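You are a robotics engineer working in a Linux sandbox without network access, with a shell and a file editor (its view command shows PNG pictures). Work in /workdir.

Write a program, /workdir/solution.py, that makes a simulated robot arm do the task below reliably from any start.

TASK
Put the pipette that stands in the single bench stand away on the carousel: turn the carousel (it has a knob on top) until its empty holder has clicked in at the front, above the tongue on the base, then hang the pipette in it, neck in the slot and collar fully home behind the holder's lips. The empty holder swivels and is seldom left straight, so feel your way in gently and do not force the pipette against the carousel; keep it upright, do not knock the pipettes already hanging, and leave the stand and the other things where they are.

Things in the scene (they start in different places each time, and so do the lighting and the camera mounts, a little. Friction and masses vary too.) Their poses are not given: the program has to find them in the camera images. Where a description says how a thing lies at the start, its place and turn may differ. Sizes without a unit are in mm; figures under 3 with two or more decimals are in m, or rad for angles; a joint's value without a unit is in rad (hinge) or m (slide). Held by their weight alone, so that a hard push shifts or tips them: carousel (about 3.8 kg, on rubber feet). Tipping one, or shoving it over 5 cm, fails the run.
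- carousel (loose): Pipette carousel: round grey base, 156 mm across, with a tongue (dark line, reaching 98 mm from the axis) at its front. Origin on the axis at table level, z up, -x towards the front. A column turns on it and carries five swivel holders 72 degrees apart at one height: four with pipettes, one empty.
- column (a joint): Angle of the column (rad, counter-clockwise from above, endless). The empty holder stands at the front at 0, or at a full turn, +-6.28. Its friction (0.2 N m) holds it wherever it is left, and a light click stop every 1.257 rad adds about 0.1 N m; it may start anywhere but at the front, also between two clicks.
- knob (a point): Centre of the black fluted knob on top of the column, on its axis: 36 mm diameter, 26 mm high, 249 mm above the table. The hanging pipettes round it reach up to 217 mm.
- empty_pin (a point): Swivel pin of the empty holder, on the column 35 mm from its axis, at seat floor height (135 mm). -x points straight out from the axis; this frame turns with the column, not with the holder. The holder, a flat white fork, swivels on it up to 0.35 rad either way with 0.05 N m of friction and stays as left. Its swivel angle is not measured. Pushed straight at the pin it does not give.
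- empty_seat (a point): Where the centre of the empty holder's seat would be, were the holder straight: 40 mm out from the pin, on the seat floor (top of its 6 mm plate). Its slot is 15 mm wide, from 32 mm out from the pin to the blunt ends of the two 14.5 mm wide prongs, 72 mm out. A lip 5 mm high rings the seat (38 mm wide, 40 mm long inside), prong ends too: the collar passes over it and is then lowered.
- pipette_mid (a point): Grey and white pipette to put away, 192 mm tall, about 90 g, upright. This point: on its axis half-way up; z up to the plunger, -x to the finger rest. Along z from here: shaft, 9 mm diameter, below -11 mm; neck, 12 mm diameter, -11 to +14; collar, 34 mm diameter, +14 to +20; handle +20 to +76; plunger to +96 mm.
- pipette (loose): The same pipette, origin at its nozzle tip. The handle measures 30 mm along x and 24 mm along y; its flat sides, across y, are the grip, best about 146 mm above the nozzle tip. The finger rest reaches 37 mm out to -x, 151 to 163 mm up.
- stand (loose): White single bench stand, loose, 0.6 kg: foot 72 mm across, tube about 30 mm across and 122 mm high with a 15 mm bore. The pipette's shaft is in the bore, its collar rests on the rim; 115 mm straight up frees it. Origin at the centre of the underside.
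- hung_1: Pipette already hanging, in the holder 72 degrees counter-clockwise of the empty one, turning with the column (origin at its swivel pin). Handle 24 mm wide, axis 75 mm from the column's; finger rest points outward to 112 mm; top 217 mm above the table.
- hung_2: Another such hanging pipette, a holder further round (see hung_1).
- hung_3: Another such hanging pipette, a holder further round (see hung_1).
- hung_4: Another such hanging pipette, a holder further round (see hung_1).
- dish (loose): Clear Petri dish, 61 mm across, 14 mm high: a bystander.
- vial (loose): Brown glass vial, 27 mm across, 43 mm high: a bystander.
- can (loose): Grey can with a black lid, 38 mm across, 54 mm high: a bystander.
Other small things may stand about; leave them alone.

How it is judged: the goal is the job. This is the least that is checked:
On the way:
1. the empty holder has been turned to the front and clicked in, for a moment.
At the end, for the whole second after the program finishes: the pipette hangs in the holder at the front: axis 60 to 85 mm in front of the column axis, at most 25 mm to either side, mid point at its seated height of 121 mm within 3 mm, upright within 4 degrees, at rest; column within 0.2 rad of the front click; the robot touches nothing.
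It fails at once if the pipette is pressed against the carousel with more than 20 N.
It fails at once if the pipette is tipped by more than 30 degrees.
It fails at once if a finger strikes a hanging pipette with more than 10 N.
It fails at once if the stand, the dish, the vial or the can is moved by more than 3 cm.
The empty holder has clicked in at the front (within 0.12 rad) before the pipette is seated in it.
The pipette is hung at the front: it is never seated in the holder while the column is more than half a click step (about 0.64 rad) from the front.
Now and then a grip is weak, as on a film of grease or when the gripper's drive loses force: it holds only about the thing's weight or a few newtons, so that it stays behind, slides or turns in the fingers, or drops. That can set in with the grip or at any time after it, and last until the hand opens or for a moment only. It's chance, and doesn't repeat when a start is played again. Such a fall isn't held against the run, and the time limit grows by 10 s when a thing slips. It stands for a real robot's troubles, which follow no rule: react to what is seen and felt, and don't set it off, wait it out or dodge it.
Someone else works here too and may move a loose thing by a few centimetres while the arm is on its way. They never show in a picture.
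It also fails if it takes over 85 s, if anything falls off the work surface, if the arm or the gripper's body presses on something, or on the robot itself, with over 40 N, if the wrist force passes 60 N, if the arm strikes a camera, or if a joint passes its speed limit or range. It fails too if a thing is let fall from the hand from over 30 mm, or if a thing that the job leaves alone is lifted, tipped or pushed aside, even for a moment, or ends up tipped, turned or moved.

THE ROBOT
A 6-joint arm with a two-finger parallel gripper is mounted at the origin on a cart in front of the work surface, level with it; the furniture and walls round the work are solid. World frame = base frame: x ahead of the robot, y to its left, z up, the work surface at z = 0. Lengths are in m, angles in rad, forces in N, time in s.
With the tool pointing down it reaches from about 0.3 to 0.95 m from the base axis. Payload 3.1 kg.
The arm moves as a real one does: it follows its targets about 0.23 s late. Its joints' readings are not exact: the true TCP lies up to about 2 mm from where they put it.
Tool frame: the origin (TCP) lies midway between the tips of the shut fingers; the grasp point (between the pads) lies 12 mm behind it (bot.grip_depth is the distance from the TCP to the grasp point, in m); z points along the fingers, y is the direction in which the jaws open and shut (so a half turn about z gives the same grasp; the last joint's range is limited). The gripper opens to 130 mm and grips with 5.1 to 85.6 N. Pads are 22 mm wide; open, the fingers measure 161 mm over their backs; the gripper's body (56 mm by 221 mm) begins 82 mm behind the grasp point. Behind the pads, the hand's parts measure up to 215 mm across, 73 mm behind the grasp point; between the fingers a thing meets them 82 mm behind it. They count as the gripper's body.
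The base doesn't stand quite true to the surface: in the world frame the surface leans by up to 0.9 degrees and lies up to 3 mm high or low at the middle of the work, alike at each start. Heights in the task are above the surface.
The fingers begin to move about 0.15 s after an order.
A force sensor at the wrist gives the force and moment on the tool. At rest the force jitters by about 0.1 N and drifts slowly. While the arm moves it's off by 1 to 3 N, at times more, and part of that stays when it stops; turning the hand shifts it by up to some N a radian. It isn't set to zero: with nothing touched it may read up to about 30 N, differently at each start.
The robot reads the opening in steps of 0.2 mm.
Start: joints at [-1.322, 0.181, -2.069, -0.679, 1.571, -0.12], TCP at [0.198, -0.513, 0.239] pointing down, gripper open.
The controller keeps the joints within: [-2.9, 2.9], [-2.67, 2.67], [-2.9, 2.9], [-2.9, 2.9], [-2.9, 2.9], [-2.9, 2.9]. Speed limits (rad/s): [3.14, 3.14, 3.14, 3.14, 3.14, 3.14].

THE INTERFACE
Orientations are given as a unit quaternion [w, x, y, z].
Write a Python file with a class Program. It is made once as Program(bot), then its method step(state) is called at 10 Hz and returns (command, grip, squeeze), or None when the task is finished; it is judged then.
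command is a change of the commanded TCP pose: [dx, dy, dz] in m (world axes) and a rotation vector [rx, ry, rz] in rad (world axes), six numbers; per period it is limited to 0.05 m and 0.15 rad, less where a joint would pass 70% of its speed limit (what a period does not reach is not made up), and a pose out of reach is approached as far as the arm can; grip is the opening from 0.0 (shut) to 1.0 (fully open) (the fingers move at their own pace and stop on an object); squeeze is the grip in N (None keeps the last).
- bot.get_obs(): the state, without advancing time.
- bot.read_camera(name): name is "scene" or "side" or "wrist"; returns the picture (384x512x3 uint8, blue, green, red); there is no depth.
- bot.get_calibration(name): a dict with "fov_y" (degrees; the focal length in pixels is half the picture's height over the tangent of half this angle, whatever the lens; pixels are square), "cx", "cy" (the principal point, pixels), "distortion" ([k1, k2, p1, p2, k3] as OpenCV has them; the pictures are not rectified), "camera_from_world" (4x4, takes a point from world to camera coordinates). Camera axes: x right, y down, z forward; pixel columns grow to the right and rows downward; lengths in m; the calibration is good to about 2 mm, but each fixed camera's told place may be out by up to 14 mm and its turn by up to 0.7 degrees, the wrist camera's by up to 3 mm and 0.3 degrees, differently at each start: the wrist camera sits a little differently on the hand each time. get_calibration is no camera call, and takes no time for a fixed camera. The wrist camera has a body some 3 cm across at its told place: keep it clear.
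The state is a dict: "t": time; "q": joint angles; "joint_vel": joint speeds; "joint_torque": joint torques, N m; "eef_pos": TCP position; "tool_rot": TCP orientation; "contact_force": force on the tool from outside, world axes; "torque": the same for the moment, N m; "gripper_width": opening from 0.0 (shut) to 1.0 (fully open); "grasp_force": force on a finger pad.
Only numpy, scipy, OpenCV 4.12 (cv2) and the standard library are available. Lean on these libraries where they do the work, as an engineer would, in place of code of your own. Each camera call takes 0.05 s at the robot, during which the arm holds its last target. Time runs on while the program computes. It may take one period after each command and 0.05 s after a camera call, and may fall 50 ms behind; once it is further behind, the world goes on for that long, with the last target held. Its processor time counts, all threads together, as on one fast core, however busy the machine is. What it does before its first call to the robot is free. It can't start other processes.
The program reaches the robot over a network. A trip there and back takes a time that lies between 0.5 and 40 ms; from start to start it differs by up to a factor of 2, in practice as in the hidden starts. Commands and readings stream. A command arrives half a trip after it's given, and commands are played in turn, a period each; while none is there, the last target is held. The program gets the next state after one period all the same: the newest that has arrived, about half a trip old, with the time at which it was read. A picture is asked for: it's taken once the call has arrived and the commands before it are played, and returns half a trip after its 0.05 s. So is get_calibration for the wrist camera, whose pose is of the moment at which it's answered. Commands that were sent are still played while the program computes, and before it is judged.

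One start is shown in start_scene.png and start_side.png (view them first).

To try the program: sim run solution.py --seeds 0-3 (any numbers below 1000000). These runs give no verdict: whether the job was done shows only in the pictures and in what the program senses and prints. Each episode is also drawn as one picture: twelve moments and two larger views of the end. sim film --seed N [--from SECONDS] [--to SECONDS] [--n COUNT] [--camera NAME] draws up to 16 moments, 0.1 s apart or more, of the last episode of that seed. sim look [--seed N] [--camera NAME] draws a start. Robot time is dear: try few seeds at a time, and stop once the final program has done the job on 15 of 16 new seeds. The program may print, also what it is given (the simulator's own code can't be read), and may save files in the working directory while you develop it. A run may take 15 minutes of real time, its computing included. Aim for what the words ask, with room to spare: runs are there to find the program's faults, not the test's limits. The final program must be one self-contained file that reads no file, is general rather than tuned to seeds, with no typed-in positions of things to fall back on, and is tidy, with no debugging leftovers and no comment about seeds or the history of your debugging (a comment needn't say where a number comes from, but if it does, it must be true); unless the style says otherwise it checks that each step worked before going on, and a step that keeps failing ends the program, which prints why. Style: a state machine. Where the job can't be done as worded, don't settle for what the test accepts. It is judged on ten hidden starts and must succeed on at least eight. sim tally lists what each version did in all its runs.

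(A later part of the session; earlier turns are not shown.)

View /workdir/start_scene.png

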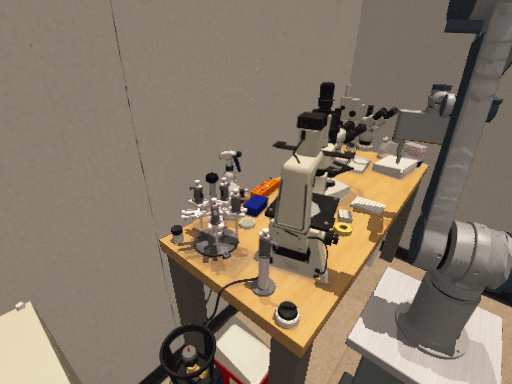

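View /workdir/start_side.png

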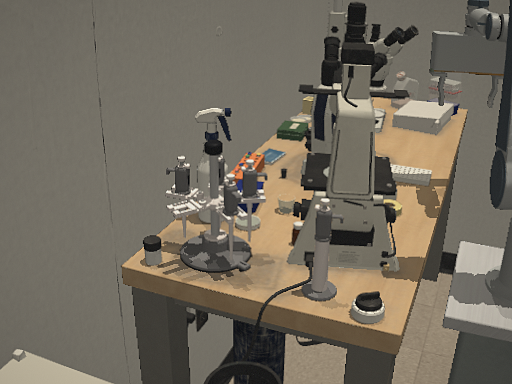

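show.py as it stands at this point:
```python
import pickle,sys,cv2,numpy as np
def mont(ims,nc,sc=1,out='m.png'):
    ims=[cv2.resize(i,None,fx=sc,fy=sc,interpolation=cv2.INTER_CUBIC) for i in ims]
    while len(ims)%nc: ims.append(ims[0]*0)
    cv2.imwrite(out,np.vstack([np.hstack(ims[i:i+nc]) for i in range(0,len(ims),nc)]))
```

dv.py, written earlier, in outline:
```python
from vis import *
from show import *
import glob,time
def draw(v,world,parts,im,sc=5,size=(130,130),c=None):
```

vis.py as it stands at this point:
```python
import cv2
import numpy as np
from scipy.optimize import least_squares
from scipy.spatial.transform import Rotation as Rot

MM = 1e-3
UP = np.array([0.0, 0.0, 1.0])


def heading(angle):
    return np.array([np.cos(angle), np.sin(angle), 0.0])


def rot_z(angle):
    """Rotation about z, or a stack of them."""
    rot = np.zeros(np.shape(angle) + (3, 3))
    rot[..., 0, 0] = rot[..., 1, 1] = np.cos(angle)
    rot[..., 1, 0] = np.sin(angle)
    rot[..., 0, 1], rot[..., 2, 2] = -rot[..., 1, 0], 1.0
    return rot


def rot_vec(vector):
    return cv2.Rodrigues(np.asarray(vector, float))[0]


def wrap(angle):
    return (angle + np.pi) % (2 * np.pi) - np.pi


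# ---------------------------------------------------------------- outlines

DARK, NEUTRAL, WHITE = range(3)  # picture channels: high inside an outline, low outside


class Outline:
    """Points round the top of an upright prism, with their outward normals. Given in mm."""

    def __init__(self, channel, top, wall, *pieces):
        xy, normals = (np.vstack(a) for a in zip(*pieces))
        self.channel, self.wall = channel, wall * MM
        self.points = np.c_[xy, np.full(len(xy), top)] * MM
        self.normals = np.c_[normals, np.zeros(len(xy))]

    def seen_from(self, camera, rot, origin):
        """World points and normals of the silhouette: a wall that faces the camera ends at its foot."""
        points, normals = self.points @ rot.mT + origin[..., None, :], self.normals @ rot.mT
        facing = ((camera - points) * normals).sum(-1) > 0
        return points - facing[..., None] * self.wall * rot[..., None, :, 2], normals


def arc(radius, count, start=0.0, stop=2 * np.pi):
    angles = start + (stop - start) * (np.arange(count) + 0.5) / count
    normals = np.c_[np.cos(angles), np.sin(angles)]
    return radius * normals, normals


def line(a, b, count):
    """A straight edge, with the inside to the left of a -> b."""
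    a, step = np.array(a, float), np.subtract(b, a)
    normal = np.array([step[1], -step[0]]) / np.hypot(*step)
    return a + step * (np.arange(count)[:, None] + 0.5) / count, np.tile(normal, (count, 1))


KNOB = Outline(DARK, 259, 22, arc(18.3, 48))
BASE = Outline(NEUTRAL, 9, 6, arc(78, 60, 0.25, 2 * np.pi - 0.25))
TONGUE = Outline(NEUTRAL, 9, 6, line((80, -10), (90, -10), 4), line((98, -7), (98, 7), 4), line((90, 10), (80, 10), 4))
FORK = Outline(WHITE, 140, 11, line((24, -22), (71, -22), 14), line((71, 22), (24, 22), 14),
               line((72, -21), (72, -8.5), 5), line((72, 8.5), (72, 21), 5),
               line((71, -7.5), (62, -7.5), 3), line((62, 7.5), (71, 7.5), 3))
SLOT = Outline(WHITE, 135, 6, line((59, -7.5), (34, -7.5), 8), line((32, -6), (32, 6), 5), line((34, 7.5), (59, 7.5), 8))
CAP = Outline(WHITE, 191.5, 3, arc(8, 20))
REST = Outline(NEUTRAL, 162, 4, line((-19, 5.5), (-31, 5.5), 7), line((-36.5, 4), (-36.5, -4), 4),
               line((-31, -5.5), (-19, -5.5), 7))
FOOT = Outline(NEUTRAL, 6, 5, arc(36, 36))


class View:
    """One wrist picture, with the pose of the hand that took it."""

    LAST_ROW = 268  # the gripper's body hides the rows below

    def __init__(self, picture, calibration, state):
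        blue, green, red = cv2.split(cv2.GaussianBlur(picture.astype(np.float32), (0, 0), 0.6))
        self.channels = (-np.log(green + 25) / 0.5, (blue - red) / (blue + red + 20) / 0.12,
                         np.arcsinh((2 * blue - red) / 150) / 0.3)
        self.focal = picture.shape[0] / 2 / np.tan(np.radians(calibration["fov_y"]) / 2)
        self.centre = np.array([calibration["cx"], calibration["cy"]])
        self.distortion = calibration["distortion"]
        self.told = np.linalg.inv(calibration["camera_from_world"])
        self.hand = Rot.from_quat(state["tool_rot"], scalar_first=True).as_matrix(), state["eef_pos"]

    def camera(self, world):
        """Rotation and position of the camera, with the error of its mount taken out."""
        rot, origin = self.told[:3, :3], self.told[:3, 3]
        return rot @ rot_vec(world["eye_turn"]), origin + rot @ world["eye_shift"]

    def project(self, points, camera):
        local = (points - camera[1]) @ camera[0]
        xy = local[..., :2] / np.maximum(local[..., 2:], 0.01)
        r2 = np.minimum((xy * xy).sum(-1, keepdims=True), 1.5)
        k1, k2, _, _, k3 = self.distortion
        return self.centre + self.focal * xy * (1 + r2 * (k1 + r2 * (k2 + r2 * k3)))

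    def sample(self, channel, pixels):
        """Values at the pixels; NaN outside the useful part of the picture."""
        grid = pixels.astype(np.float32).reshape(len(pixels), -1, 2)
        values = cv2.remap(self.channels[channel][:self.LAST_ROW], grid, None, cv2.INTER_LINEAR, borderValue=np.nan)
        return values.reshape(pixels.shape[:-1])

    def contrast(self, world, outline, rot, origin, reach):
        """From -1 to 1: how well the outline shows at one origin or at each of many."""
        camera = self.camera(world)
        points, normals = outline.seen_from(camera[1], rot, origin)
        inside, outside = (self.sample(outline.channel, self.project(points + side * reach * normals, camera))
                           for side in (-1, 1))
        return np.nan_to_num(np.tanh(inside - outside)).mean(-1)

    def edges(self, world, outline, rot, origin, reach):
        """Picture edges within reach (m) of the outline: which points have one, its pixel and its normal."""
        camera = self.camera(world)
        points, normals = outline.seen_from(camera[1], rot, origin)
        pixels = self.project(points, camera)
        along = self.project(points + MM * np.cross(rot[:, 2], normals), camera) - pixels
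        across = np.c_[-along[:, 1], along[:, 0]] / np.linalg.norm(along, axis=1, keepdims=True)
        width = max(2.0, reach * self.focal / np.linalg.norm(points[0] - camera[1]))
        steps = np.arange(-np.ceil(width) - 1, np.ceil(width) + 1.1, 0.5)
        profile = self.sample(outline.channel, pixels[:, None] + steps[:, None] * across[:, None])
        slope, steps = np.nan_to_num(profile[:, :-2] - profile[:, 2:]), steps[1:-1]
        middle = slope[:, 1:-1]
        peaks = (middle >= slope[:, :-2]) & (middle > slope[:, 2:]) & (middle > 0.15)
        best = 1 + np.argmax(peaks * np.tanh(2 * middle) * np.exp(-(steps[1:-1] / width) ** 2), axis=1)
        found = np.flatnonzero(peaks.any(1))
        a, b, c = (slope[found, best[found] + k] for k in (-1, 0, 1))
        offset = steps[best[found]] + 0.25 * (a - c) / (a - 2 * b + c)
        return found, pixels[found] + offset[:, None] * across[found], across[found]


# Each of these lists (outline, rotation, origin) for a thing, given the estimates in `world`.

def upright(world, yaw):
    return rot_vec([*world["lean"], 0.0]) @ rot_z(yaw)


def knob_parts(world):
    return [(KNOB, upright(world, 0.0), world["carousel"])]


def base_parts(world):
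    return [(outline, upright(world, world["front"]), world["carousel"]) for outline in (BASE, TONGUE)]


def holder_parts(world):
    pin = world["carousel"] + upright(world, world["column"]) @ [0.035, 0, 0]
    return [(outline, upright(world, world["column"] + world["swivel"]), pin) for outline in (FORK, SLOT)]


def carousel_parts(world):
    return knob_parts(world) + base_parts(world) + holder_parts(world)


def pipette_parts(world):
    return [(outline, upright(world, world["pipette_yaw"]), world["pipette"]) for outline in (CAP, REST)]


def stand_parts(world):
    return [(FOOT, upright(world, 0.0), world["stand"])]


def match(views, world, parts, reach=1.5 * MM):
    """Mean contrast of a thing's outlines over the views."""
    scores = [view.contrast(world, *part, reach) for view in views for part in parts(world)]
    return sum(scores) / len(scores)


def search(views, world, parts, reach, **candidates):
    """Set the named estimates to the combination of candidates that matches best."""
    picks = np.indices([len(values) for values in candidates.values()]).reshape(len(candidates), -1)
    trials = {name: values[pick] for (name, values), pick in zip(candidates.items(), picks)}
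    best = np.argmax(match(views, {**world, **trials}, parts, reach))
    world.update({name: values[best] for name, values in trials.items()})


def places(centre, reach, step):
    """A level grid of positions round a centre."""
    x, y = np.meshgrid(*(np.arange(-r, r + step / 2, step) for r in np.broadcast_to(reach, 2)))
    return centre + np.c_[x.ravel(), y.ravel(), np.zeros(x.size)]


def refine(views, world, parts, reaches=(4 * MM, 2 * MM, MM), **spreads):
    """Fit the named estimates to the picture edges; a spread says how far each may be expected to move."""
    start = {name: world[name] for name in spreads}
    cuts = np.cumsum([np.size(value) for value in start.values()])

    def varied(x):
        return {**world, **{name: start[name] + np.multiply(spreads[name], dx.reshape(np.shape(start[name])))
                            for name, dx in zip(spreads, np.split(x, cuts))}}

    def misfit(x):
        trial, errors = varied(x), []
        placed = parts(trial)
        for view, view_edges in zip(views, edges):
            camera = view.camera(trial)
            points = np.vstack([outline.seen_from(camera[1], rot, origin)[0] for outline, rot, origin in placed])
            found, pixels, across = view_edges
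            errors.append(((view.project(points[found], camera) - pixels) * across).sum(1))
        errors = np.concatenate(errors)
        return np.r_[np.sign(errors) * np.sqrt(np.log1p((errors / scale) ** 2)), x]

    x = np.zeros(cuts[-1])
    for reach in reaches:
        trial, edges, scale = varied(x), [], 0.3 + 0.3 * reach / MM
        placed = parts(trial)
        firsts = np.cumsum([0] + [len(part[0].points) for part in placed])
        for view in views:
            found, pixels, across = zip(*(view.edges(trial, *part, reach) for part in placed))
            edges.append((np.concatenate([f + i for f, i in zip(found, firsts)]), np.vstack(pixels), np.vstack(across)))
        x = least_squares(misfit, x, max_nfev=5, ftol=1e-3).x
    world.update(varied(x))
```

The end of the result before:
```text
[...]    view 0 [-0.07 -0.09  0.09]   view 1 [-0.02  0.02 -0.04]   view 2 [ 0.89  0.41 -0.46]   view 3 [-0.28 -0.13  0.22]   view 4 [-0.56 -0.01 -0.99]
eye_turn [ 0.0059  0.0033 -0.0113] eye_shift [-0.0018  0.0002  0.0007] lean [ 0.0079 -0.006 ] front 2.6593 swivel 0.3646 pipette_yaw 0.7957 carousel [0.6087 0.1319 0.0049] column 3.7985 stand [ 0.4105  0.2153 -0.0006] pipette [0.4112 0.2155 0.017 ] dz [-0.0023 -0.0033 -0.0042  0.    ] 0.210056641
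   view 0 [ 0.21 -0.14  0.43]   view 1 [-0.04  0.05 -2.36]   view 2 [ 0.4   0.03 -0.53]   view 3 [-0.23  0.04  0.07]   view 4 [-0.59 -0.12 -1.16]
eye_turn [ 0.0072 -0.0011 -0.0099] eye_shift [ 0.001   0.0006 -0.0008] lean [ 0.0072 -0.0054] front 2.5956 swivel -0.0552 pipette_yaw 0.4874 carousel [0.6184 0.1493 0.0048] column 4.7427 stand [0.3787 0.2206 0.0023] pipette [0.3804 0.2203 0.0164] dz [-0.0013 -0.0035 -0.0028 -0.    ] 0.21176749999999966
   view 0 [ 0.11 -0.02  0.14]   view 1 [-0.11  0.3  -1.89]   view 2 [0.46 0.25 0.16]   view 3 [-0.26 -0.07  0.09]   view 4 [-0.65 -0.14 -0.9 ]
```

```bash
cd /workdir; sed -i 's/Outline(DARK, 259, 22/Outline(DARK, 257.5, 21/; s/Outline(NEUTRAL, 9, 6/Outline(NEUTRAL, 7, 5/; s/NEUTRAL, 162, 4/NEUTRAL, 160, 3/; s/Outline(WHITE, 191.5, 3/Outline(WHITE, 192, 3/' vis.py
cat > ctl.py <<'E'


# ---------------------------------------------------------------- clearance

# A hand pose is (x, y, z, yaw, tilt): the grasp point, and the hand tilted about its jaw axis so that
# its body, camera side first, leans towards the heading `yaw`.

def pose(point, yaw, tilt):
    return np.r_[point, yaw, tilt]


def hand_rotation(hand):
    return rot_z(hand[3]) @ rot_vec([0.0, hand[4], 0.0]) @ np.diag([1.0, -1.0, -1.0])


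def backed_off(hand, distance):
    return pose(hand[:3] - distance * hand_rotation(hand)[:, 2], *hand[3:])


def lattice(xs, ys, zs):
    return np.stack(np.meshgrid(xs, ys, zs), -1).reshape(-1, 3) * MM


# The hand with its jaws 36 mm open, as points about the grasp point: body, finger carriages, fingers, camera.
HAND = np.vstack([lattice([-28, -9, 9, 28], np.linspace(-111, 111, 17), [-82]),
                  lattice([-28, 28], np.linspace(-111, 111, 17), np.linspace(-100, -180, 5)),
                  lattice([-14, 14], [-60, -46, -32, -18, 18, 32, 46, 60], [-73]),
                  lattice([-12, 12], [-34, -18, 18, 34], np.linspace(12, -63, 6)),
                  lattice([50, 85], [-35, 5], [-148, -182])])

# The microscope is a fixture of the bench: keep-out boxes (low and high corners) in axes turned by 15 degrees.
MICROSCOPE_AXES = rot_z(np.radians(15))
MICROSCOPE = np.array([[[0.344, -0.150, 0.0], [0.413, -0.080, 0.459]],
                       [[0.342, -0.180, 0.0], [0.415, 0.005, 0.362]],
                       [[0.338, -0.180, 0.0], [0.425, 0.014, 0.270]],
                       [[0.335, -0.300, 0.0], [0.430, 0.021, 0.200]],
                       [[0.270, -0.195, 0.3], [0.500, -0.140, 0.340]],
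                       [[0.280, -0.250, 0.0], [0.475, -0.040, 0.200]]])


def distance_outside(excess):
    """Signed distance, from how far a point lies beyond each of a solid's faces."""
    return np.linalg.norm(np.maximum(excess, 0), axis=-1) + np.minimum(excess.max(-1), 0)


def arm_spine(hand):
    """Points along the middle of the wrist, the fourth joint's housing and the forearm, all some 66 mm thick."""
    axis = hand_rotation(hand)[:, 2]
    wrist = hand[:3] - 0.233 * axis
    bearing = np.arctan2(wrist[1], wrist[0]) - np.arcsin(0.066 / np.hypot(*wrist[:2]))
    out, left = heading(bearing), heading(bearing + np.pi / 2)
    link = np.cross(axis, left)
    fourth = wrist - 0.19 * link / np.linalg.norm(link)
    shoulder, upper, fore = 0.241, 0.469, 0.349
    span = np.hypot(fourth @ out, fourth[2] - shoulder)
    rise = np.arctan2(fourth[2] - shoulder, fourth @ out) + np.arccos(
        np.clip((upper ** 2 + span ** 2 - fore ** 2) / (2 * upper * span), -1, 1))
    elbow = upper * np.cos(rise) * out + (shoulder + upper * np.sin(rise)) * UP
    return np.vstack([np.linspace(a, b, 12) for a, b in ((wrist, fourth), (fourth, fourth - 0.1 * left),
                                                        (fourth - 0.078 * left, elbow - 0.012 * left))])


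def microscope_gap(hand):
    def gap(points):
        points = (points @ MICROSCOPE_AXES)[:, None]
        return distance_outside(np.maximum(MICROSCOPE[:, 0] - points, points - MICROSCOPE[:, 1])).min()

    return min(gap(arm_spine(hand)) - 0.033, gap(hand[:3] + HAND @ hand_rotation(hand).T))


def carousel_gap(hand, world):
    """Gap between the hand and the knob, the column and the two pipettes beside the empty holder."""
    points = hand[:3] + HAND @ hand_rotation(hand).T - world["carousel"]
    posts = [(np.zeros(3), 0.019, 0.236, 0.262), (np.zeros(3), 0.011, 0.0, 0.25)]
    for side in (-1, 1):
        out = heading(world["column"] + side * 2 * np.pi / 5)
        posts += [(0.075 * out, 0.017, 0.0, 0.206), (0.075 * out, 0.009, 0.0, 0.217), (0.104 * out, 0.009, 0.0, 0.188)]
    return min(distance_outside(np.c_[np.hypot(*(points - centre)[:, :2].T) - radius,
                                      np.maximum(low - points[:, 2], points[:, 2] - top)]).min()
               for centre, radius, low, top in posts)


def free_yaws(point, tilt, margin):
    """The range of yaws, round the best one, in which the robot keeps a margin from the microscope."""
    yaws = np.radians(np.arange(-50, 126, 5))
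    gaps = np.array([microscope_gap(pose(point, yaw, tilt)) for yaw in yaws])
    low = high = np.argmax(gaps)
    while low > 0 and gaps[low - 1] > margin:
        low -= 1
    while high < len(yaws) - 1 and gaps[high + 1] > margin:
        high += 1
    return yaws[low], yaws[high]


# ---------------------------------------------------------------- the job

PERIOD = 0.1
STROKE = 0.130                 # widest opening of the jaws
MARGIN = 0.018                 # kept from the microscope
OVER_MICROSCOPE = [(0.26, -0.38, 0.59, -0.4, 0.0), (0.45, 0.12, 0.59, 1.3, 0.0)]
OVERVIEW = (0.50, 0.21, 0.36, 1.85, 0.25)
BENCH_END = np.array([0.53, 0.12, 0.0]), (0.3, 0.17)  # middle and half sizes of the area that is searched

KNOB_GRIP, KNOB_TILT = 0.253, 0.38
FRONT_TOLERANCE = 0.05
HANDLE_GRIP, HANDLE_TILT = 0.156, 0.61  # height above the nozzle; the tilt keeps the wrist off the microscope
CAP_GRIP = 0.1965
IN_STAND, SEATED = 0.012, 0.025         # height of the nozzle
ENTRY_LIFT = 0.034                      # above seated: the thin shaft, not the neck, goes through the slot
SEAT, PRONG_END = 0.0405, 0.072         # from the swivel pin


class Failure(Exception):
    """The job cannot go on."""


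class Program:
    """A state machine. A state is a generator that yields once a period and returns the next state."""

    MOST_VISITS = 5

    def __init__(self, bot):
        cv2.setNumThreads(1)
        self.bot = bot
        self.world = dict(eye_turn=np.zeros(3), eye_shift=np.zeros(3), lean=np.zeros(2),
                          front=0.0, column=0.0, swivel=0.0, pipette_yaw=0.0)
        self.opening, self.squeeze = STROKE, 20.0
        self.forces = deque(maxlen=4)
        self.hand = self.commanded = self.state = None
        self.machine = self.run()

    def step(self, state):
        self.state = state
        self.forces.append(state["contact_force"])
        if self.hand is None:
            self.take_up_position()
            self.hand = self.measured()
        try:
            next(self.machine)
        except StopIteration:
            return None
        return self.command(), self.opening / STROKE, self.squeeze

    def run(self):
        state, visits = self.cross_bench, Counter()
        try:
            while state:
                name = state.__name__
                visits[name] += 1
                if visits[name] > self.MOST_VISITS:
                    raise Failure(f"{name} keeps failing")
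                print(f"{self.state['t']:5.1f} s  {name}")
                state = yield from state()
            print("Done: the pipette hangs in the holder at the front.")
        except Failure as failure:
            print(f"Stopped: {failure}")

    # ------------------------------------------------------------ motion and sensing

    @property
    def up(self):
        return upright(self.world, 0.0)[:, 2]

    def tool_pose(self):
        return Rot.from_quat(self.state["tool_rot"], scalar_first=True).as_matrix(), self.state["eef_pos"]

    def take_up_position(self):
        """With the arm at rest and free, count further commands from where it really is."""
        self.commanded = self.tool_pose()

    def measured(self):
        rot, tcp = self.tool_pose()
        level = upright(self.world, 0.0).T @ rot
        return pose(tcp - self.bot.grip_depth * rot[:, 2], np.arctan2(level[0, 1], -level[1, 1]),
                    np.arctan2(-level[2, 0], -level[2, 2]))

    def command(self):
        rot = upright(self.world, 0.0) @ hand_rotation(self.hand)
        tcp = self.hand[:3] + self.bot.grip_depth * rot[:, 2]
        old_rot, old_tcp = self.commanded
        shift, turn = tcp - old_tcp, Rot.from_matrix(rot @ old_rot.T).as_rotvec()
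        share = 1 / max(1, np.linalg.norm(shift) / 0.05, np.linalg.norm(turn) / 0.15)
        self.commanded = rot_vec(share * turn) @ old_rot, old_tcp + share * shift
        return share * np.r_[shift, turn]

    def force(self):
        return np.mean(self.forces, axis=0)

    def width(self):
        return self.state["gripper_width"] * STROKE

    def wait(self, seconds):
        for _ in range(round(seconds / PERIOD)):
            yield

    def settle(self):
        yield from self.wait(0.4)
        for _ in range(6):
            if np.abs(self.state["joint_vel"]).max() < 0.008:
                break
            yield

    def steps(self, goal, speed, turn_rate, ramp):
        """Equal steps from the present pose to a goal, eased in and out over `ramp` periods."""
        change = np.subtract(goal, self.hand)
        count = max(np.linalg.norm(change[:3]) / speed, np.linalg.norm(change[3:]) / turn_rate) / PERIOD
        weights = np.convolve(np.ones(max(1, int(np.ceil(count)))), np.ones(ramp))
        return weights[:, None] / weights.sum() * change

    def move(self, goal, speed=0.3, turn_rate=1.3, ramp=4):
        """Move through free space."""
        free = self.force()
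        for change in self.steps(goal, speed, turn_rate, ramp):
            self.hand = self.hand + change
            yield
            if np.linalg.norm(self.state["contact_force"] - free) > 14:
                self.hand = self.measured() - 2 * change
                yield from self.wait(0.5)
                raise Failure("the hand met something on its way")

    def feel(self, point, speed, limit, free):
        """Move slowly; on meeting more than `limit` newtons, give way and return where that was."""
        start = self.hand[:3]
        way = (point - start) / np.linalg.norm(point - start)
        for change in [*self.steps(pose(point, *self.hand[3:]), speed, 1.0, 2), *np.zeros((3, 5))]:
            self.hand = self.hand + change
            yield
            extra = self.state["contact_force"] - free
            if -extra @ way > limit or np.linalg.norm(extra) > 2.5 * limit:
                stop = self.measured()[:3]
                self.hand = pose(start + ((stop - start) @ way - 0.7 * MM) * way, *self.hand[3:])
                yield from self.wait(0.4)
                return stop
        return None

    def jaws(self, opening, squeeze=None):
        """Open or close, and wait until the fingers have stopped."""
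        self.opening, self.squeeze = opening, squeeze or self.squeeze
        yield from self.wait(0.3)
        for _ in range(10):
            before = self.width()
            yield
            if abs(self.width() - before) < 0.3 * MM:
                break

    def look(self, hand=None):
        if hand is not None:
            yield from self.move(hand)
        yield from self.settle()
        return View(self.bot.read_camera("wrist"), self.bot.get_calibration("wrist"), self.bot.get_obs())

    def above(self, name, height, offset=0.0):
        return self.world[name] + height * self.up + offset

    # ------------------------------------------------------------ finding things

    def find_carousel(self, view, centre, reach):
        """Roughly, by its black knob over its round base."""
        def parts(world):
            return knob_parts(world) + base_parts(world)[:1]

        search([view], self.world, parts, 5 * MM, carousel=places(centre, reach, 5 * MM))
        refine([view], self.world, parts, (8 * MM, 4 * MM), carousel=[0.01, 0.01, 0.001])

    def measure_carousel(self, top_views, front_view, **also):
        """Fit axis, tongue, column and swivel; true if every view agrees with the fit."""
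        world, views, turn = self.world, [*top_views, front_view], np.arange(0, 2 * np.pi, 0.04)
        refine(views, world, knob_parts, (8 * MM, 4 * MM), carousel=[0.01, 0.01, 0.001])
        search(views, world, holder_parts, 3 * MM, column=turn, swivel=np.arange(-0.36, 0.37, 0.06))
        search([front_view], world, lambda w: base_parts(w)[1:], 4 * MM, front=turn)
        refine(views, world, carousel_parts, carousel=0.005, front=0.1, column=0.1, swivel=0.1, **also)
        return (all(match([view], world, knob_parts) > 0.45 for view in top_views)
                and match(top_views, world, holder_parts) > 0.4
                and match([front_view], world, base_parts) > 0.3)

    def find_stand(self, view):
        """Roughly, by the plunger's cap over the round foot."""
        def parts(world):
            return stand_parts(world) + [(CAP, upright(world, 0.0), world["stand"] + IN_STAND * self.up)]

        centre, reach = BENCH_END
        search([view], self.world, parts, 4 * MM, stand=places(centre + self.world["carousel"][2] * UP, reach, 5 * MM))
        refine([view], self.world, parts, (6 * MM, 3 * MM), stand=[0.01, 0.01, 0.001])
        self.world["pipette"] = self.above("stand", IN_STAND)

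    def measure_pipette(self, views):
        """Fit the pipette in its stand; true if every view agrees with the fit."""
        world = self.world
        search(views, world, pipette_parts, 3 * MM, pipette_yaw=np.arange(-np.pi, np.pi, 0.08))
        refine(views, world, lambda w: pipette_parts(w) + stand_parts(w),
               pipette=[0.003, 0.003, 0.001], stand=[0.003, 0.003, 0.001], pipette_yaw=0.1)
        return all(match([view], world, pipette_parts) > 0.3 and match([view], world, stand_parts) > 0.3 for view in views)

    def slot(self, distance, height, aside=0.0):
        """The grasp point that holds the nozzle at a height, on the slot's line at a distance from the pin."""
        _, rot, pin = holder_parts(self.world)[0]
        return pin + rot @ [distance, aside, height + HANDLE_GRIP]

    def hanging_yaw(self):
        """The hand's yaw that leaves most room at the seat."""
        def room(yaw):
            hand = pose(self.slot(SEAT, SEATED), yaw, HANDLE_TILT)
            return min(microscope_gap(hand), 1.5 * carousel_gap(hand, self.world))

        yaw = max(np.radians(np.arange(60, 111, 2.5)), key=room)
        if room(yaw) < 4 * MM:
            raise Failure("no room for the hand between the carousel and the microscope")
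        return yaw

    # ------------------------------------------------------------ states

    def cross_bench(self):
        for waypoint in OVER_MICROSCOPE:
            yield from self.move(waypoint, speed=0.47, ramp=3)
        return self.survey

    def survey(self):
        """Find the carousel. Views from different yaws also give the camera's mount and the bench's lean."""
        self.opening = STROKE
        front_view = yield from self.look(OVERVIEW)
        self.take_up_position()
        self.find_carousel(front_view, *BENCH_END)
        top_views = []
        for yaw in (1.4, -0.2):
            top_views.append((yield from self.look(pose(self.above("carousel", 0.33, -0.025 * heading(yaw)), yaw, 0.0))))
        trial = dict(self.world)
        if self.measure_carousel(top_views, front_view, eye_turn=[0.003, 0.003, 0.006], eye_shift=0.002, lean=0.01):
            return self.turn_column
        self.world = trial
        return self.survey

    def turn_column(self):
        """Turn the knob, in as many bites as the room beside the microscope calls for."""
        world = self.world
        angle = wrap(world["front"] - world["column"])
        low, high = free_yaws(self.above("carousel", KNOB_GRIP), KNOB_TILT, MARGIN)
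        if high - low < 0.5:
            raise Failure("no room to turn the knob")
        bites = int(np.ceil(abs(angle) / (high - low)))
        first = (low + high - angle / bites) / 2
        self.opening = 0.075
        view = yield from self.look(pose(self.above("carousel", KNOB_GRIP + 0.04), first, KNOB_TILT))
        if match([view], world, knob_parts, 3 * MM) < 0.4:
            return self.survey
        refine([view], world, knob_parts, carousel=[0.003, 0.003, 1e-6])
        for _ in range(bites):
            yield from self.move(pose(self.above("carousel", KNOB_GRIP), first, KNOB_TILT), speed=0.1, ramp=3)
            yield from self.wait(0.3)
            free = self.force()
            yield from self.jaws(0.0, 35.0)
            if not 0.030 < self.width() < 0.042:
                break
            yield from self.twist(angle / bites, free)
            yield from self.jaws(0.06)
        yield from self.jaws(0.075)
        yield from self.move(pose(self.above("carousel", 0.31), *self.hand[3:]), ramp=3)
        return self.check_column

    def twist(self, angle, free):
        """Turn the hand about the upright, yielding to sideways force so as not to rock the carousel."""
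        for change in [*self.steps(self.hand + [0, 0, 0, angle, 0], 1.0, 0.9, 4), *np.zeros((4, 5))]:
            extra = self.state["contact_force"] - free
            change[:3] = np.clip(0.08 * MM * (extra - np.clip(extra, -2.0, 2.0)), -0.6 * MM, 0.6 * MM)
            self.hand = self.hand + change
            yield

    def check_column(self):
        world = self.world
        self.opening = STROKE
        top_view = yield from self.look(pose(self.above("carousel", 0.31, 0.05 * heading(world["front"]) - 0.04 * heading(1.2)), 1.2, 0.0))
        self.front_view = yield from self.look(pose(self.above("carousel", 0.32, [-0.14, 0.07, 0.0]), 1.5, 0.25))
        if not self.measure_carousel([top_view], self.front_view):
            return self.survey
        if abs(wrap(world["column"] - world["front"])) > FRONT_TOLERANCE:
            return self.turn_column
        return self.inspect_pipette

    def inspect_pipette(self):
        world = self.world
        view, self.front_view = self.front_view, None
        view = view or (yield from self.look(OVERVIEW))
        self.find_stand(view)
        close_view = yield from self.look(pose(self.above("pipette", 0.25), 1.1, 0.0))
        if not self.measure_pipette([view, close_view]):
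            return self.inspect_pipette
        return self.plan_grasp()

    def plan_grasp(self):
        low, high = free_yaws(self.above("pipette", HANDLE_GRIP), HANDLE_TILT, MARGIN)
        return self.grasp_pipette if low <= self.world["pipette_yaw"] <= high else self.swing_pipette

    def swing_pipette(self):
        """Turn the pipette in its stand by its cap, until the hand can take the flat sides clear of the microscope."""
        world = self.world
        cap = self.above("pipette", CAP_GRIP)
        low, high = free_yaws(cap, 0.0, MARGIN)
        wanted = max(free_yaws(self.above("pipette", HANDLE_GRIP), HANDLE_TILT, MARGIN)[0] + 0.25, 0.7)
        angle = np.clip(wrap(wanted - world["pipette_yaw"]), low - high, high - low)
        first = (low + high - angle) / 2
        self.opening = 0.04
        yield from self.move(pose(cap + 0.02 * self.up, first, 0.0), ramp=3)
        yield from self.move(pose(cap, first, 0.0), speed=0.06, ramp=3)
        yield from self.wait(0.2)
        yield from self.jaws(0.0, 6.0)
        if 0.012 < self.width() < 0.020:
            yield from self.move(pose(cap, first + angle, 0.0), turn_rate=1.0, ramp=3)
            yield from self.wait(0.3)
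        yield from self.jaws(0.045)
        self.opening = 0.08
        view = yield from self.look(pose(cap + 0.04 * self.up, *self.hand[3:]))
        return self.plan_grasp() if self.measure_pipette([view]) else self.inspect_pipette

    def grasp_pipette(self):
        world = self.world
        self.opening = 0.06
        view = yield from self.look(backed_off(pose(self.above("pipette", HANDLE_GRIP + 0.02), world["pipette_yaw"], HANDLE_TILT), 0.05))
        if match([view], world, stand_parts, 2.5 * MM) < 0.3:
            return self.inspect_pipette
        refine([view], world, pipette_parts, (2 * MM, MM), pipette=[0.001, 0.001, 0.001])
        yield from self.move(pose(self.above("pipette", HANDLE_GRIP), *self.hand[3:]), speed=0.1)
        yield from self.wait(0.4)
        yield from self.jaws(0.0, 25.0)
        if not 0.022 < self.width() < 0.027:
            yield from self.let_go()
            return self.inspect_pipette
        return self.lift_pipette

    def let_go(self):
        yield from self.jaws(0.036)
        yield from self.move(backed_off(self.hand, 0.07), speed=0.15)
        self.opening = STROKE

    def lift_pipette(self):
        yield from self.look()
        yield from self.move(pose(self.hand[:3] + 0.09 * self.up, *self.hand[3:]), speed=0.12)
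        yield from self.look()
        yield from self.move(pose(self.hand[:3] + 0.035 * self.up, *self.hand[3:]), speed=0.12)
        return self.carry

    def carry(self):
        world = self.world
        yaw = self.hanging_yaw()
        view = yield from self.look(pose(self.slot(PRONG_END + 0.04, 0.135), yaw, HANDLE_TILT))
        print('carry match', match([view], world, holder_parts), match([view], world, knob_parts))
        yield from self.move(pose(self.slot(PRONG_END + 0.018, SEATED + ENTRY_LIFT), yaw, HANDLE_TILT), speed=0.12)
        view = yield from self.look()
        print('pre match', match([view], world, holder_parts))
        return self.enter_slot

    def enter_slot(self):
        self.squeeze = 10.0
        yield from self.wait(0.3)
        stop = yield from self.feel(self.slot(SEAT - 0.008, SEATED + ENTRY_LIFT), 0.015, 2.0, self.force())
        _, rot, pin = holder_parts(self.world)[0]
        print('stop', None if stop is None else (stop - pin) @ rot)
        yield from self.move(pose(self.slot(SEAT, SEATED + ENTRY_LIFT), *self.hand[3:]), speed=0.02, ramp=2)
        yield from self.look()
        return self.lower_pipette

    def lower_pipette(self):
        stop = yield from self.feel(self.slot(SEAT, SEATED - 0.005), 0.008, 2.0, self.force())
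        _, rot, pin = holder_parts(self.world)[0]
        print('stop', None if stop is None else (stop - pin) @ rot - [0, 0, HANDLE_GRIP])
        yield from self.look()
        yield from self.let_go()
        yield from self.look()
        yield from self.look(pose(self.slot(SEAT, 0.14) - 0.03 * heading(1.4), 1.4, 0.0))
        return None
E
cat > devtail.py <<'E'

import pickle as _pk, time as _tm, os as _os
_P=Program
class _Bot:
    def __init__(s,b,o): s.b=b;s.o=o;s.grip_depth=b.grip_depth
    def read_camera(s,n):
        im=s.b.read_camera(n);s.o.shots.append(dict(n=n,im=im,line=s.o.where()));return im
    def get_calibration(s,n):
        c=s.b.get_calibration(n);s.o.shots[-1]['cal']=c;s.o.shots[-1]['st']=s.b.get_obs() if False else s.o.state;return c
    def get_obs(s): return s.b.get_obs()
class Program(_P):
    def __init__(s,bot):
        s.shots=[];s.log=[];_P.__init__(s,_Bot(bot,s))
    def where(s):
        import sys;f=sys._getframe();n=[]
        while f:
            if f.f_code.co_flags&0x20: n.append(f.f_code.co_name)
            f=f.f_back
        return '/'.join(n[::-1][1:])
    def step(s,st):
        r=_P.step(s,st)
        g=s.machine;n=[]
        while g is not None and hasattr(g,'gi_code'): n.append(g.gi_code.co_name);g=g.gi_yieldfrom
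        for sh in s.shots:
            if 'world' not in sh: sh['world']=dict(s.world)
        s.log.append(dict(st,hand=np.array(s.hand),meas=s.measured(),where='/'.join(n[1:]),world=dict(s.world),op=s.opening))
        if not hasattr(s,'fn'): s.fn='/workdir/data/run_%d.pkl'%(_tm.time_ns()//10**6%10**9);print(s.fn)
        if r is None or len(s.log)%40==0: _pk.dump((s.log,s.shots),open(s.fn,'wb'))
        if r is None: print(' '.join('%s %s'%(k,np.round(v,4)) for k,v in s.world.items() if k not in('hand',)))
        return r
E
cat > build.sh <<'E'
cd /workdir
{ cat head.txt; cat vis.py ctl.py; } > solution.py
cat solution.py devtail.py > dev.py
E
cat > head.txt <<'E'
"""Turn the pipette carousel until its empty holder is at the front, and hang the pipette from the stand in it.

Things are found by fitting their known outlines to the edges in wrist camera pictures. The hand works
tilted, because held upright its body and the wrist would meet the microscope next to the work.
"""
from collections import Counter, deque

E
sh build.sh; sim run dev.py --seeds 2
```

```text
seed 2: ran (40.73 s, 1.9 s of it while the program computed)
  peaks (forces smoothed over 0.04 s; joint_speed as a share of its limit): {'wrist_N': 2.78, 'joint_speed': 0.41}
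  printed:
      0.0 s  cross_bench
    /workdir/data/run_224985028.pkl
      2.6 s  survey
      9.2 s  survey
     16.6 s  survey
     24.1 s  survey
     31.6 s  survey
    Stopped: survey keeps failing
    eye_turn [0. 0. 0.] eye_shift [0. 0. 0.] lean [0. 0.] front 0.0 column 0.0 swivel 0.0 pipette_yaw 0.0 carousel [6.576e-01 1.075e-01 5.000e-04]
seed 2 drawn, picture: /workdir/pics/film_10_2.png
1 run
```

```bash
cd /workdir; cat > rv.py <<'E'
import sys,glob,pickle,os
from solution import *
from show import mont
from dv import draw
np.set_printoptions(precision=4,suppress=True,linewidth=190)
def runs(): return sorted(glob.glob('data/run_*'),key=os.path.getmtime)
def load(k=-1):
    log,sh=pickle.load(open(runs()[k] if isinstance(k,int) else glob.glob('data/run_*%s.pkl'%k)[0],'rb'))
    return log,sh,[View(s['im'],s['cal'],s['st']) for s in sh]
def allparts(w):
    p=[]
    if 'carousel' in w: p+=carousel_parts(w)
    if 'pipette' in w: p+=pipette_parts(w)+stand_parts(w)
    return p
def sheet(k=-1,sel=None,nc=3,sc=1.3,out='m.png'):
    log,sh,V=load(k);ims=[]
    for i,(s,v) in enumerate(zip(sh,V)):
        if sel and i not in sel: continue
        im=draw(v,s['world'],allparts,s['im'],sc,(512,280),np.array([256,140]));cv2.putText(im,'%d %s %.1f'%(i,s['line'],s['st']['t']),(3,15),0,.5,(255,0,0),1);ims.append(im)
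    mont(ims,nc,1,out)
E
python3 -c "
from rv import *
log,sh,V=load();sheet(-1,range(6))
w=sh[2]['world'];print(w)
p=Program(None);p.world=dict(w);print(p.measure_carousel(V[1:3],V[0],eye_turn=[0.003, 0.003, 0.006], eye_shift=0.002, lean=0.01));w=p.world;print(w)
for v in V[:3]: print([round(float(match([v],w,f)),2) for f in (knob_parts,base_parts,holder_parts)])
"
```

View /workdir/m.png

```text
{'eye_turn': array([0., 0., 0.]), 'eye_shift': array([0., 0., 0.]), 'lean': array([0., 0.]), 'front': 0.0, 'column': 0.0, 'swivel': 0.0, 'pipette_yaw': 0.0, 'carousel': array([0.6571, 0.1081, 0.0007])}
False
{'eye_turn': array([ 0.0017,  0.0007, -0.0004]), 'eye_shift': array([-0.0008,  0.0001,  0.0002]), 'lean': array([ 0.0149, -0.0004]), 'front': np.float64(2.5084535817612412), 'column': np.float64(5.433343706721228), 'swivel': np.float64(0.04285061480832597), 'pipette_yaw': 0.0, 'carousel': array([0.6522, 0.1167, 0.0074])}
[0.37, 0.5, 0.36]
[0.32, 0.37, 0.71]
[0.23, 0.22, 0.65]
```

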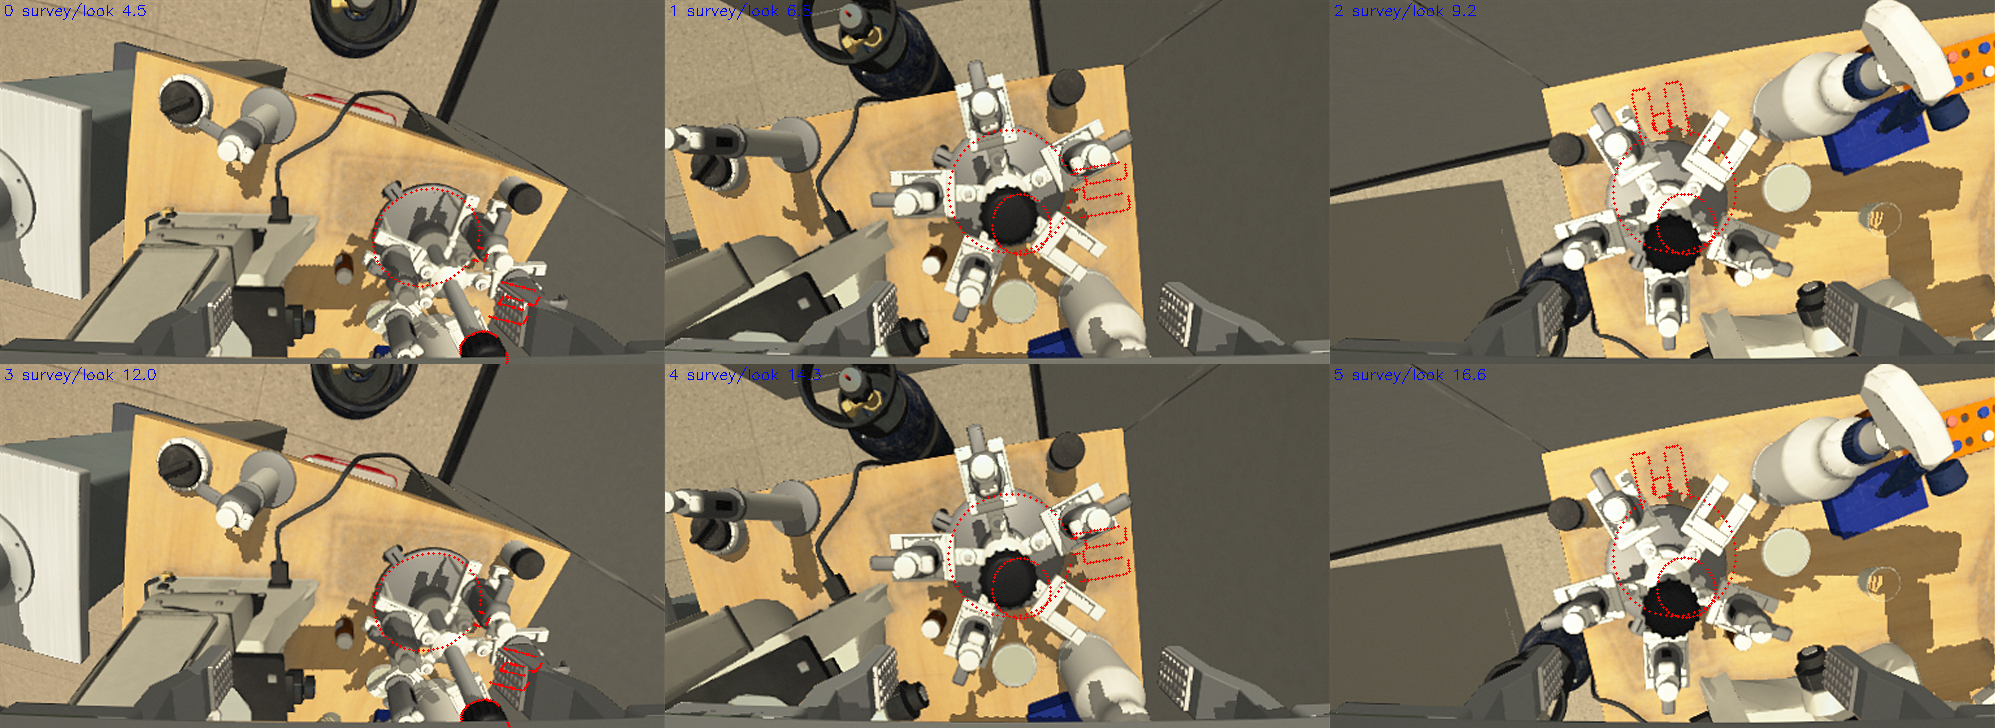

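```bash
cd /workdir; python3 - <<'E'
c=open('ctl.py').read()
def rep(a,b):
    global c
    assert c.count(a)==1,(a,c.count(a)); c=c.replace(a,b)
rep('''def lattice(''','''def aimed(target, distance, yaw, tilt):
    """The hand pose that puts a target in the middle of what the wrist camera sees."""
    rot = hand_rotation(pose(target, yaw, tilt))
    return pose(target - rot @ [0.066 - 0.1 * distance, -0.015, distance - 0.165], yaw, tilt)


def lattice(''')
rep("OVERVIEW = (0.50, 0.21, 0.36, 1.85, 0.25)","OVERVIEW = aimed(np.array([0.53, 0.14, 0.13]), 0.45, 1.75, 0.3)")
rep('''        refine(views, world, knob_parts, (8 * MM, 4 * MM), carousel=[0.01, 0.01, 0.001])
''','''        search(top_views, world, knob_parts, 4 * MM, carousel=places(world["carousel"], 0.05, 3 * MM))
        refine(views, world, lambda w: knob_parts(w) + base_parts(w)[:1], (6 * MM, 3 * MM), carousel=0.005, **also)
''')
rep('''self.look(pose(self.above("carousel", 0.33, -0.025 * heading(yaw)), yaw, 0.0))''','''self.look(aimed(self.above("carousel", 0.16), 0.33, yaw, 0.0))''')
rep('''self.look(pose(self.above("carousel", 0.31, 0.05 * heading(world["front"]) - 0.04 * heading(1.2)), 1.2, 0.0))''','''self.look(aimed(self.above("carousel", 0.16, 0.05 * heading(world["front"])), 0.32, 1.3, 0.0))''')
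rep('''self.look(pose(self.above("carousel", 0.32, [-0.14, 0.07, 0.0]), 1.5, 0.25))''','''self.look(aimed(self.above("carousel", 0.13, [-0.13, 0.04, 0.0]), 0.38, 1.6, 0.25))''')
rep('''    def above(self, name, height, offset=0.0):''','''    def above(self, name, height, offset=(0.0, 0.0, 0.0)):''')
open('ctl.py','w').write(c)
E
sh build.sh; sim run dev.py --seeds 2; python3 -c "
from rv import *
sheet()"
```

View /workdir/m.png

```text
seed 2: ran (59.4 s, 0.7 s of it while the program computed)
  peaks (forces smoothed over 0.04 s; joint_speed as a share of its limit): {'wrist_N': 12.21, 'joint_speed': 0.41}; upsets: ['carousel was moved 19 mm at 51.9 s']
  printed:
      0.0 s  cross_bench
    /workdir/data/run_225061502.pkl
      2.6 s  survey
      8.9 s  turn_column
     21.9 s  check_column
     25.7 s  inspect_pipette
     27.6 s  swing_pipette
     32.6 s  grasp_pipette
     36.9 s  lift_pipette
     39.8 s  carry
    carry match 0.38867646 0.22236973
    pre match 0.45836464
     43.3 s  enter_slot
    stop [ 3.59797899e-02 -1.80887031e-04  2.14231909e-01]
     48.9 s  lower_pipette
    stop [ 0.04020268 -0.00047137  0.02899707]
    Done: the pipette hangs in the holder at the front.
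    eye_turn [ 0.0023 -0.0037 -0.0041] eye_shift [ 0.0002 -0.0019 -0.0067] lean [ 0.0091 -0.0036] front 2.5275 column 2.5314 swivel 0.1168 pipette_yaw 0.5983 carousel [0.6509 0.1217 0.008 ] stand [0.3942 0.2175 0.0052] pipette [0.3939 0.2187 0.0192]
seed 2 drawn, picture: /workdir/pics/film_11_2.png
1 run
```

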